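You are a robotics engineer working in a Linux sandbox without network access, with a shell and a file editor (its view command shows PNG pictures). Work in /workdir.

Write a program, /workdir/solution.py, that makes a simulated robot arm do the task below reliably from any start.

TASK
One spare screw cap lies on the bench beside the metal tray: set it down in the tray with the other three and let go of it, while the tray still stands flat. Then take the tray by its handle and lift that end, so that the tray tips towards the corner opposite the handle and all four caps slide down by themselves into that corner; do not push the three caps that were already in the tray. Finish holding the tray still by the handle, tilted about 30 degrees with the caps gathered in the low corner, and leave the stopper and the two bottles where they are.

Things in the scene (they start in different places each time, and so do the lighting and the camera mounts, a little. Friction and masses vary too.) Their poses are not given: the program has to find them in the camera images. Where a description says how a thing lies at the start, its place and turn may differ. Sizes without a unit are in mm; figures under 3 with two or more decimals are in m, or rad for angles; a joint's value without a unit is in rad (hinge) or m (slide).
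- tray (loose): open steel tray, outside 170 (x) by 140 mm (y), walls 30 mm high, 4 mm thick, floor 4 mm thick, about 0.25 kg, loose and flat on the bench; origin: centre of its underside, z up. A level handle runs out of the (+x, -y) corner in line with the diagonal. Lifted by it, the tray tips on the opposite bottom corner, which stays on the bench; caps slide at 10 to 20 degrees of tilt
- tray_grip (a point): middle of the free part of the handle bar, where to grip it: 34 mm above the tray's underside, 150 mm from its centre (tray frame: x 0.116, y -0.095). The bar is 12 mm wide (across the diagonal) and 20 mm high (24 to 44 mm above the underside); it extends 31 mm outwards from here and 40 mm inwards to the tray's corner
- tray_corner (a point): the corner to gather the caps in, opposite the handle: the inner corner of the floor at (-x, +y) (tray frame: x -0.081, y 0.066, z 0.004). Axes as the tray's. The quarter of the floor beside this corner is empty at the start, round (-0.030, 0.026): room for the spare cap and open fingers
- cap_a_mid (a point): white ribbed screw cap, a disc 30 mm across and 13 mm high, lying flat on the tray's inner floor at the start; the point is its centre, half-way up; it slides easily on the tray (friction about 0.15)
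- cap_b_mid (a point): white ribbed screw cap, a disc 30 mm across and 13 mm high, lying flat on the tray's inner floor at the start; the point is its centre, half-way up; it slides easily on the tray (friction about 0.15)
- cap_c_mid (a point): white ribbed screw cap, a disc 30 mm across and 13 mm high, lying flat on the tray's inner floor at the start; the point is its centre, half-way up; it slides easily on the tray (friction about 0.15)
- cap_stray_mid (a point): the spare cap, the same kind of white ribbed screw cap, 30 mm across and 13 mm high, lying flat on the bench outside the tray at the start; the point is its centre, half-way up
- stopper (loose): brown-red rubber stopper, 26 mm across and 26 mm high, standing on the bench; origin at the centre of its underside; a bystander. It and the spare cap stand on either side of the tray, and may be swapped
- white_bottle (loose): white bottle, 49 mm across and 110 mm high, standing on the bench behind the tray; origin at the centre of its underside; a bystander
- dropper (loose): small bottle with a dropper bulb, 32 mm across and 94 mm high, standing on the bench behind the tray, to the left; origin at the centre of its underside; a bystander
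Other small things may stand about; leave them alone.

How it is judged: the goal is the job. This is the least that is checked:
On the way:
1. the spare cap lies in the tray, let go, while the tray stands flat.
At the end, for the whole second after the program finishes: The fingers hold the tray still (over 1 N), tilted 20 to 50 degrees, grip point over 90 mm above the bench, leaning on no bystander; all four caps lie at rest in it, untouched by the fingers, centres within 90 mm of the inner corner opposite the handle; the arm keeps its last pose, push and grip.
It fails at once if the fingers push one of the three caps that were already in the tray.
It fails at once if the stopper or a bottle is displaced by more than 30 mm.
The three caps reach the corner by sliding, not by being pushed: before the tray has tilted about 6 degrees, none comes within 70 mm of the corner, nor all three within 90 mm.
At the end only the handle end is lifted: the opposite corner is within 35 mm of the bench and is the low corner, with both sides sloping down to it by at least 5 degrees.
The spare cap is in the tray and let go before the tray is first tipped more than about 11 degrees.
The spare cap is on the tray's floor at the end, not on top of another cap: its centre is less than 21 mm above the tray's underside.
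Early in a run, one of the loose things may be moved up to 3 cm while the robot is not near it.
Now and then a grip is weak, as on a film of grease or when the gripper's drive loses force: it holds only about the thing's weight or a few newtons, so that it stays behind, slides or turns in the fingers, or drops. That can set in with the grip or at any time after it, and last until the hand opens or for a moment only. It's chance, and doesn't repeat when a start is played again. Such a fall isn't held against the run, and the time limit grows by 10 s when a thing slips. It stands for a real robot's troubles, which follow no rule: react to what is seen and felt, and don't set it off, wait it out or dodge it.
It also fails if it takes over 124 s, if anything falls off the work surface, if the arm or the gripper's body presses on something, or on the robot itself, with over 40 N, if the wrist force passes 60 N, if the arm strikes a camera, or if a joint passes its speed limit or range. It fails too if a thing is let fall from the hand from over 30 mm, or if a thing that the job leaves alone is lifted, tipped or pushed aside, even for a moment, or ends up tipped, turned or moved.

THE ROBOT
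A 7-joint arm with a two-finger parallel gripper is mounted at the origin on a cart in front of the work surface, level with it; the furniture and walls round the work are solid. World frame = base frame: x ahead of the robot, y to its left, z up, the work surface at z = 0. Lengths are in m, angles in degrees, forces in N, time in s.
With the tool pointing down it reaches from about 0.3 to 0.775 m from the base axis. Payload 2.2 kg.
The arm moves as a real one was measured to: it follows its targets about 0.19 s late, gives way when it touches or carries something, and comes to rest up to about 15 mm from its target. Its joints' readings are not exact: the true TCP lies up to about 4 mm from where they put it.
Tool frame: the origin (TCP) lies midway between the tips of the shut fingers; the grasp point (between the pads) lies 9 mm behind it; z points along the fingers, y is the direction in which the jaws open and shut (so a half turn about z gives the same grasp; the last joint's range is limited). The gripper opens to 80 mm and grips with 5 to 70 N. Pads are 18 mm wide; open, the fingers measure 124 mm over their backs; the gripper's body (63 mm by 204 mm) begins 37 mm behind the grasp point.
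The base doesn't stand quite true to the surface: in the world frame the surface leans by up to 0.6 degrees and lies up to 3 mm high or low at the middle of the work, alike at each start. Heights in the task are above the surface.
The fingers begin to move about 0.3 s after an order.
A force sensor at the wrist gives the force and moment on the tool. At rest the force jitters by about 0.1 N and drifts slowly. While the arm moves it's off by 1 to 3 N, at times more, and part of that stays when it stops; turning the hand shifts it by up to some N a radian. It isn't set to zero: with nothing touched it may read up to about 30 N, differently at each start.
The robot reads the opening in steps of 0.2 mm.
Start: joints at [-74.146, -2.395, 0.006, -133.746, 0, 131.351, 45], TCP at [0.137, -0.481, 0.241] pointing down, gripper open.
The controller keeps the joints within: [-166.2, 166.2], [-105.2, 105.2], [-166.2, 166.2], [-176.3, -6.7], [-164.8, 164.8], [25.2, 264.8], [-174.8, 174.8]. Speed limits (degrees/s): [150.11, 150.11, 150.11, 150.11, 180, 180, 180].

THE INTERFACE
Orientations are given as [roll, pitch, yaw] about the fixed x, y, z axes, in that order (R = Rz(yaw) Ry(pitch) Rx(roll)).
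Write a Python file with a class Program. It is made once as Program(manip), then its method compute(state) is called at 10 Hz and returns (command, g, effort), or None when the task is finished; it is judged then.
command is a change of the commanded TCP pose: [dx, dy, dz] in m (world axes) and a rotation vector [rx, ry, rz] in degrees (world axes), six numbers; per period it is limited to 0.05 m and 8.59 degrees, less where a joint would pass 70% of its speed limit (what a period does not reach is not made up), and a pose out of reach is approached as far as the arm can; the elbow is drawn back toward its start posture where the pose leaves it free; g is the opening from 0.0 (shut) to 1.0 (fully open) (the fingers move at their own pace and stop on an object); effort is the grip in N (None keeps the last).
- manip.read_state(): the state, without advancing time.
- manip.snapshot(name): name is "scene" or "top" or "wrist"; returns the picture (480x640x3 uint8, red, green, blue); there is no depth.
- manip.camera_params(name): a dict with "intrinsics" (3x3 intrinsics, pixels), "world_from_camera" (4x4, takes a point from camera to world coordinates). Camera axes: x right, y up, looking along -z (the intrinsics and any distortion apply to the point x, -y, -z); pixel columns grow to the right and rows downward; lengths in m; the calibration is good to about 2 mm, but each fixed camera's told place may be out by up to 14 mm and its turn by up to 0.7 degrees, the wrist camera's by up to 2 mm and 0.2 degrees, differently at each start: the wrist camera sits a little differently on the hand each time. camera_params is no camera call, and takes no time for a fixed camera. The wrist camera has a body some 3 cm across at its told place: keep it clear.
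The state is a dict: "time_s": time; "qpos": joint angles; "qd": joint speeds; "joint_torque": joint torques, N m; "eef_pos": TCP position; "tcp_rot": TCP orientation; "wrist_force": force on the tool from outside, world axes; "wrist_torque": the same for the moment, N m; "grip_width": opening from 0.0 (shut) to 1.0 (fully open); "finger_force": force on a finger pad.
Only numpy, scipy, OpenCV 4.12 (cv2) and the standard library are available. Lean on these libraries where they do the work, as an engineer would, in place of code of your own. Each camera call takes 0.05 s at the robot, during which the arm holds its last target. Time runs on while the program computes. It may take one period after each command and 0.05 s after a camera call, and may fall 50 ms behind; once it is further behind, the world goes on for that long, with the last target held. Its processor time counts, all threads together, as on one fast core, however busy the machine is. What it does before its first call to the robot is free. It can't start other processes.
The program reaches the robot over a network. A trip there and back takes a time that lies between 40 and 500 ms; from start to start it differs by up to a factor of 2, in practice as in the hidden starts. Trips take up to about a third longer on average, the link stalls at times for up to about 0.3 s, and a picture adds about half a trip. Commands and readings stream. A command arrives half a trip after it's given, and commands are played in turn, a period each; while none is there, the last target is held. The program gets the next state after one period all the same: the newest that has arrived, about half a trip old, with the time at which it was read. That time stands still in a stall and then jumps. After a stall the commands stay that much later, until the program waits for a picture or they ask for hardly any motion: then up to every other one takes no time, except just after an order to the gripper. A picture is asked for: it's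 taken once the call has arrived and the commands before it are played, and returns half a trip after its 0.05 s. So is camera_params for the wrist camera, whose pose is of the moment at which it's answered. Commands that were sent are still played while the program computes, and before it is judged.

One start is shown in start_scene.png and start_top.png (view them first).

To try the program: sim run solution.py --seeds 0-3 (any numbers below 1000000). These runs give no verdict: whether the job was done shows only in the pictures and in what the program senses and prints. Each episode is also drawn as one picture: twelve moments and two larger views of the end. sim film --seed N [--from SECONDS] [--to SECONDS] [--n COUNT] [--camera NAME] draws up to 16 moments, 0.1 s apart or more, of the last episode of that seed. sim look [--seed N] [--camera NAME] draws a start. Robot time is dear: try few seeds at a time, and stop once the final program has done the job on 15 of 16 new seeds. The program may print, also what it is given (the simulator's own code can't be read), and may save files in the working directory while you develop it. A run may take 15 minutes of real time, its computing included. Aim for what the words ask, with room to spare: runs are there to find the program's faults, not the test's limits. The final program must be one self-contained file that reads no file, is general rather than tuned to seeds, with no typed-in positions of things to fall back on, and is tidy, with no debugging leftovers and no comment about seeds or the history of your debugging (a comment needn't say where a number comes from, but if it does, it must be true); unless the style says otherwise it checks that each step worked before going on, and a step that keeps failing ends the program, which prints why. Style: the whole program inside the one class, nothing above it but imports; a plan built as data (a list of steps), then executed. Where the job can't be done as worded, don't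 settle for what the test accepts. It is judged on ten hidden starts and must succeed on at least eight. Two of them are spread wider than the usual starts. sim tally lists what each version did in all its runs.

View /workdir/start_scene.png

View /workdir/start_top.png

```bash
cd /workdir; ls -la; sim --help; sim run --help; sim look --help; sim film --help; nproc; python3 -c "import cv2, scipy; print(cv2.__version__)"
```

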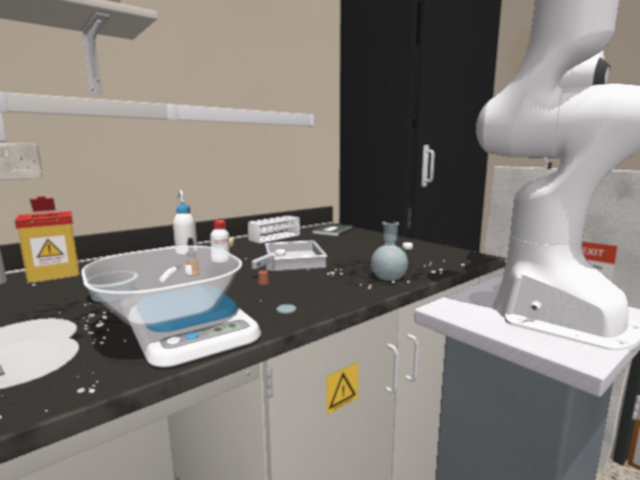

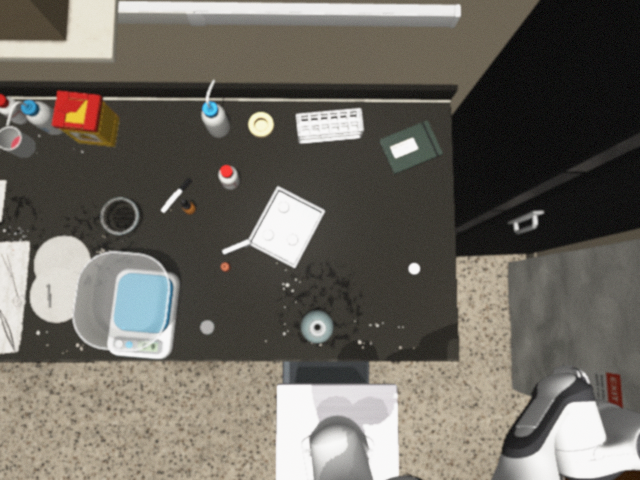

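```text
total 820
drwxr-xr-x  3 agent agent   4096 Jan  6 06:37 .
drwxr-xr-x 23 root  root    4096 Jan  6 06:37 ..
drwxr-xr-x  2 agent agent   4096 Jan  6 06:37 pics
-rw-r--r--  1 agent agent 323224 Jan  1  1970 start_scene.png
-rw-r--r--  1 agent agent 500071 Jan  1  1970 start_top.png
usage: sim [-h] {run,look,film,tally} ...

positional arguments:
  {run,look,film,tally}

options:
  -h, --help            show this help message and exit
usage: sim run [-h] [--seeds SEEDS] [--film] program

positional arguments:
  program

options:
  -h, --help     show this help message and exit
  --seeds SEEDS
  --film
usage: sim look [-h] [--seed SEED] [--camera CAMERA]

options:
  -h, --help       show this help message and exit
  --seed SEED
  --camera CAMERA
usage: sim film [-h] [--seed SEED] [--from START] [--to STOP] [--n N]
                [--camera CAMERA]

options:
  -h, --help       show this help message and exit
  --seed SEED
  --from START
  --to STOP
  --n N
  --camera CAMERA
4
4.12.0
```

```bash
cd /workdir; for s in 0 1 2 3 4 5 6 7; do sim look --seed $s --camera top; done; sim look --seed 0 --camera wrist; sim look --seed 0; ls pics; sim tally
```

```text
picture: /workdir/pics/look_1.png
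picture: /workdir/pics/look_2.png
picture: /workdir/pics/look_3.png
picture: /workdir/pics/look_4.png
picture: /workdir/pics/look_5.png
picture: /workdir/pics/look_6.png
picture: /workdir/pics/look_7.png
picture: /workdir/pics/look_8.png
picture: /workdir/pics/look_9.png
picture: /workdir/pics/look_10.png
look_1.png
look_10.png
look_2.png
look_3.png
look_4.png
look_5.png
look_6.png
look_7.png
look_8.png
look_9.png
no runs yet
```

```bash
cd /workdir; python3 -c "
import cv2,numpy as np
ims=[cv2.imread(f'pics/look_{i}.png') for i in range(1,11)]
print([i.shape for i in ims])
c=[cv2.resize(i[80:380,100:500],None,fx=1.5,fy=1.5,interpolation=cv2.INTER_CUBIC) for i in ims[:8]]
c.append(cv2.resize(ims[8],(600,450)))
cv2.imwrite('m.png',np.vstack([np.hstack(c[i:i+3]) for i in (0,3,6)]))"
```

View /workdir/m.png

```text
[(480, 640, 3), (480, 640, 3), (480, 640, 3), (480, 640, 3), (480, 640, 3), (480, 640, 3), (480, 640, 3), (480, 640, 3), (480, 640, 3), (480, 640, 3)]
```

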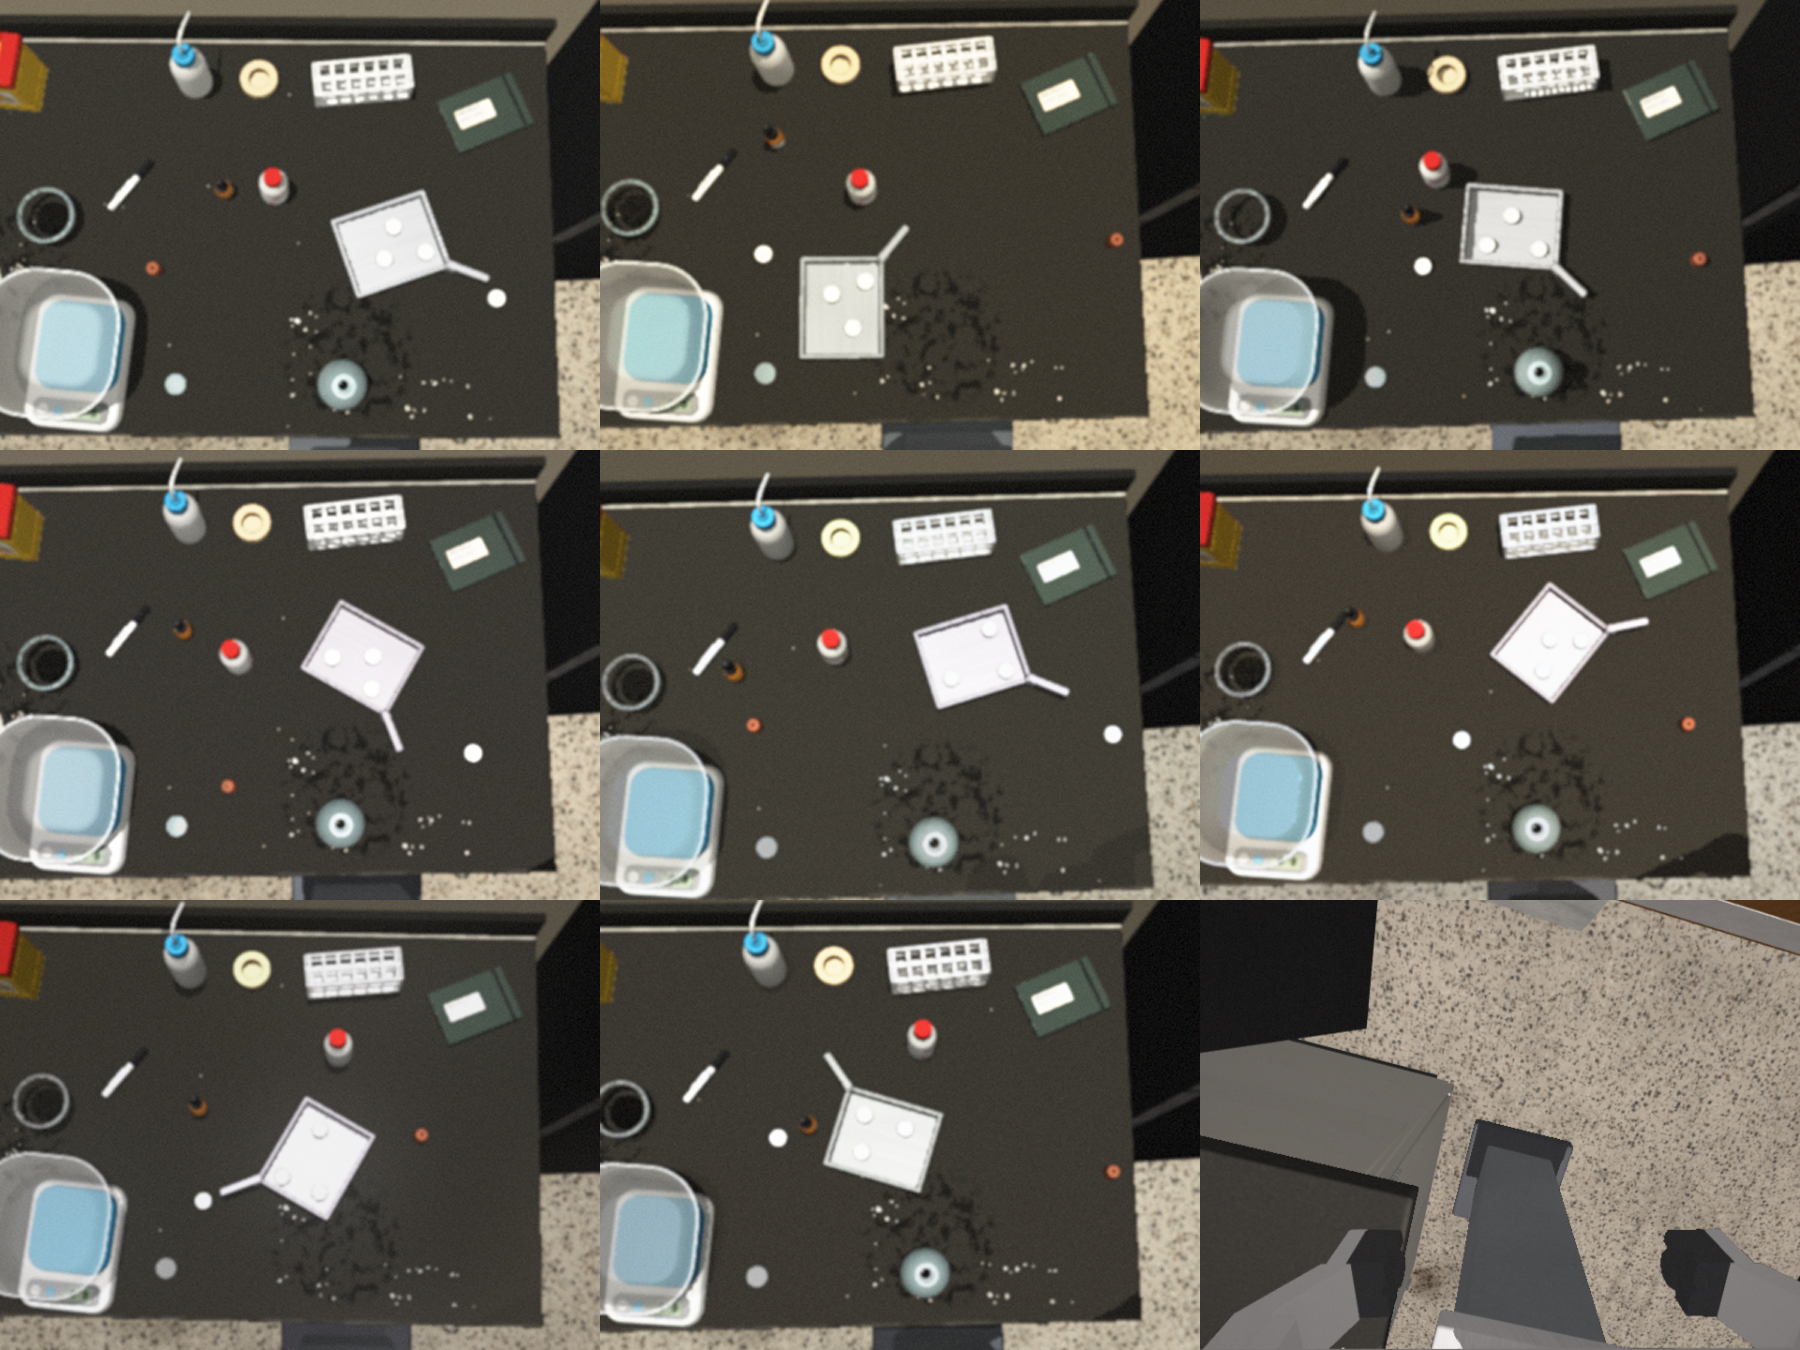

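```bash
cd /workdir; mkdir -p d; cat > p0.py <<'E'
import numpy as np, pickle
class Program:
    def __init__(s,m):
        s.m=m
    def compute(s,st):
        np.set_printoptions(precision=4,suppress=True)
        print(st)
        for n in ('top','scene','wrist'):
            print(n,s.m.camera_params(n))
            print(s.m.read_state()['time_s'])
        return None
E
sim run p0.py --seeds 0; for s in $(seq 8 31); do sim look --seed $s --camera top; done >/dev/null; ls pics; python3 -c "
import cv2,numpy as np
ims=[cv2.imread(f'pics/look_{i}.png') for i in range(11,35)]
c=[i[80:380,100:500] for i in ims]
cv2.imwrite('m.png',np.vstack([np.hstack(c[i:i+4]) for i in range(0,24,4)]))"
```

View /workdir/m.png

```text
seed 0: ran (1.72 s)
  peaks (forces smoothed over 0.04 s; joint_speed as a share of its limit): {'wrist_N': 0.06, 'joint_speed': 0.0}
  printed:
    {'time_s': 0.0, 'qpos': array([ -74.1466,   -2.3536,    0.0059, -133.844 ,    0.    ,  131.352 ,
             45.0003]), 'qd': array([-0.0433, -0.0003, -0.0368,  0.0053,  0.011 ,  0.1204,  0.0236]), 'joint_torque': array([ -0.0908, -26.8572,  -0.1025,  21.1455,   0.4697,   2.3849,
             0.0664]), 'eef_pos': array([ 0.1364, -0.4802,  0.2401]), 'tcp_rot': array([179.9998,   0.1384, -74.141 ]), 'wrist_force': array([  8.5341,  16.4236, -27.5108]), 'wrist_torque': array([ 0.5513, -0.0135,  0.1614]), 'finger_force': 0.0, 'grip_width': 1.0009937888198759}
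    top {'intrinsics': array([[502.3113,   0.    , 314.9087],
           [  0.    , 502.3113, 243.1245],
           [  0.    ,   0.    ,   1.    ]]), 'world_from_camera': array([[-0.0031,  0.9894, -0.1449,  0.3592],
           [-1.    , -0.0039, -0.0053,  0.0818],
           [-0.0058,  0.1448,  0.9894,  1.3569],
           [ 0.    ,  0.    ,  0.    ,  1.    ]])}
    0.0
    scene {'intrinsics': array([[385.1917,   0.    , 317.8948],
           [  0.    , 385.1917, 239.7911],
           [  0.    ,   0.    ,   1.    ]]), 'world_from_camera': array([[-0.6547,  0.1382, -0.7432, -0.2779],
           [-0.7551, -0.1645,  0.6346,  0.7227],
           [-0.0345,  0.9766,  0.2121,  0.271 ],
           [ 0.    ,  0.    ,  0.    ,  1.    ]])}
    0.0
    wrist {'intrinsics': array([[376.3358,   0.    , 320.6139],
           [  0.    , 376.3358, 243.2513],
           [  0.    ,   0.    ,   1.    ]]), 'world_from_camera': array([[-0.9622,  0.2578,  0.0881,  0.1638],
           [-0.2725, -0.9107, -0.3106, -0.5442],
           [ 0.0002, -0.3229,  0.9464,  0.3322],
           [ 0.    ,  0.    ,  0.    ,  1.    ]])}
    0.2167
1 run
look_1.png
look_10.png
look_11.png
look_12.png
look_13.png
look_14.png
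look_15.png
look_16.png
look_17.png
look_18.png
look_19.png
look_2.png
look_20.png
look_21.png
look_22.png
look_23.png
look_24.png
look_25.png
look_26.png
look_27.png
look_28.png
look_29.png
look_3.png
look_30.png
look_31.png
look_32.png
look_33.png
look_34.png
look_4.png
look_5.png
look_6.png
look_7.png
look_8.png
look_9.png
```

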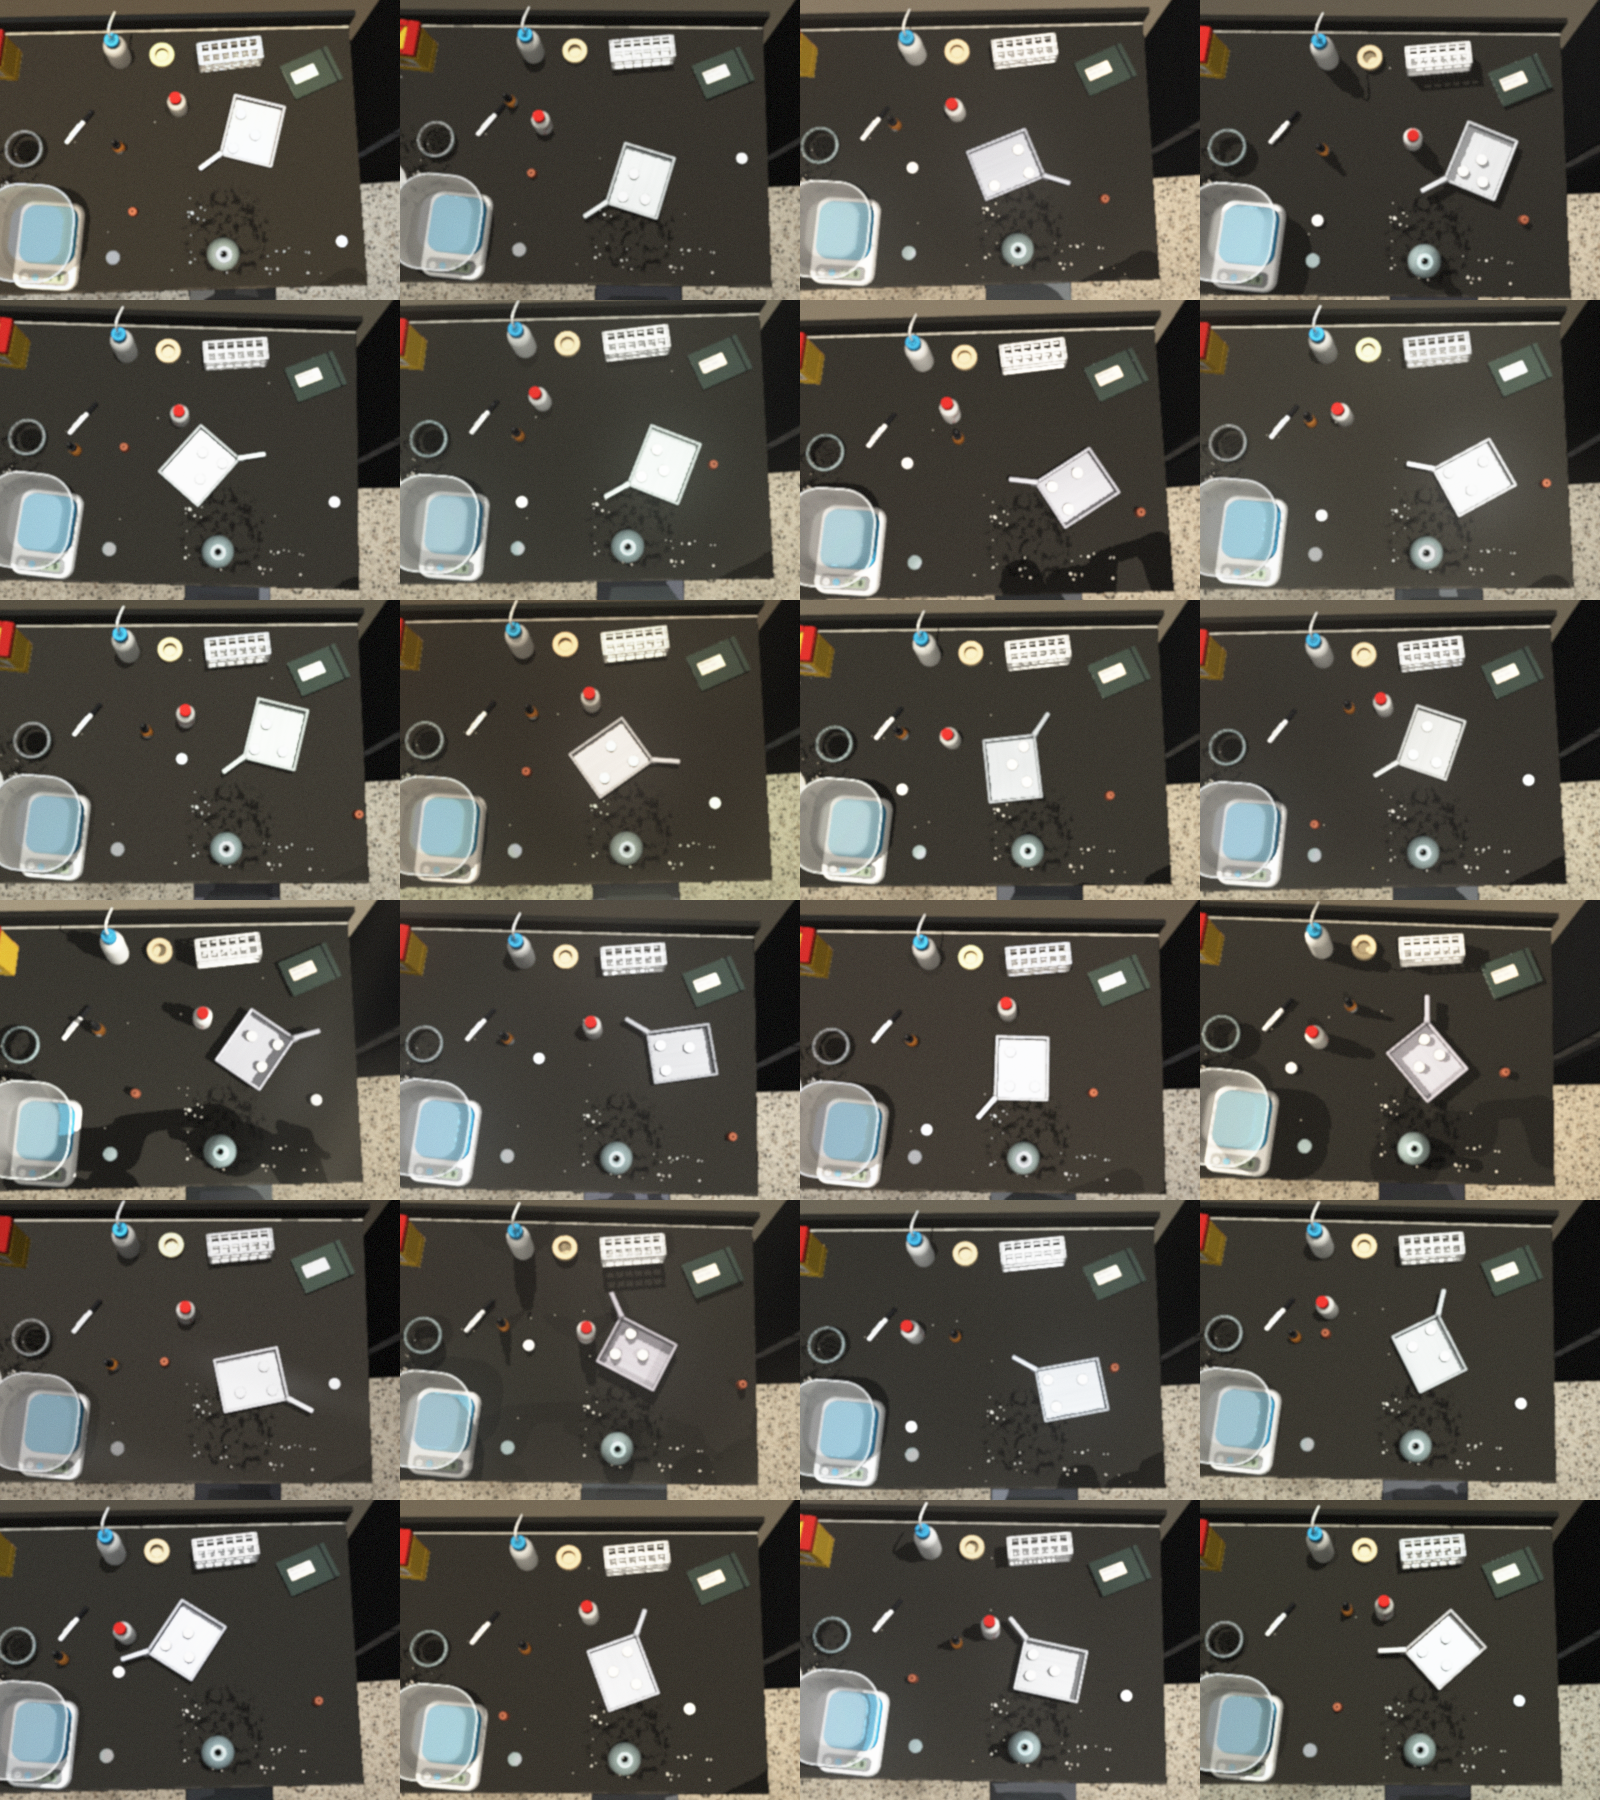

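```bash
cd /workdir; python3 -c "
import cv2,numpy as np
a=cv2.imread('pics/look_1.png');b=cv2.imread('pics/look_10.png')
g=lambda i:(255*(i/255.)**0.55).astype(np.uint8)
cv2.imwrite('m.png',np.vstack([cv2.resize(g(i),None,fx=2,fy=2,interpolation=cv2.INTER_CUBIC) for i in (a,b)]))"
cat > fk.py <<'E'
import numpy as np
DH=[(0,.333,0),(0,0,-90),(0,.316,90),(.0825,0,90),(-.0825,.384,-90),(0,0,90),(.088,0,90)]
def fk(q):
    T=np.eye(4)
    for (a,d,al),t in zip(DH,np.radians(q)):
        al=np.radians(al);ca,sa,c,s=np.cos(al),np.sin(al),np.cos(t),np.sin(t)
        T=T@np.array([[c,-s,0,a],[s*ca,c*ca,-sa,-d*sa],[s*sa,c*sa,ca,d*ca],[0,0,0,1]])
    return T
if __name__=='__main__':
    T=fk([-74.1466,-2.3536,0.0059,-133.844,0,131.352,45.0003]);print(T.round(4),T[:3,:3].T@(np.array([0.1364,-0.4802,0.2401])-T[:3,3]))
E
python3 fk.py
```

View /workdir/m.png

```text
[[-4.870e-01 -8.734e-01 -7.000e-04  1.366e-01]
 [-8.734e-01  4.870e-01  2.300e-03 -4.807e-01]
 [-1.700e-03  1.700e-03 -1.000e+00  4.593e-01]
 [ 0.000e+00  0.000e+00  0.000e+00  1.000e+00]] [-4.26338937e-06  3.06561562e-05  2.19209645e-01]
```

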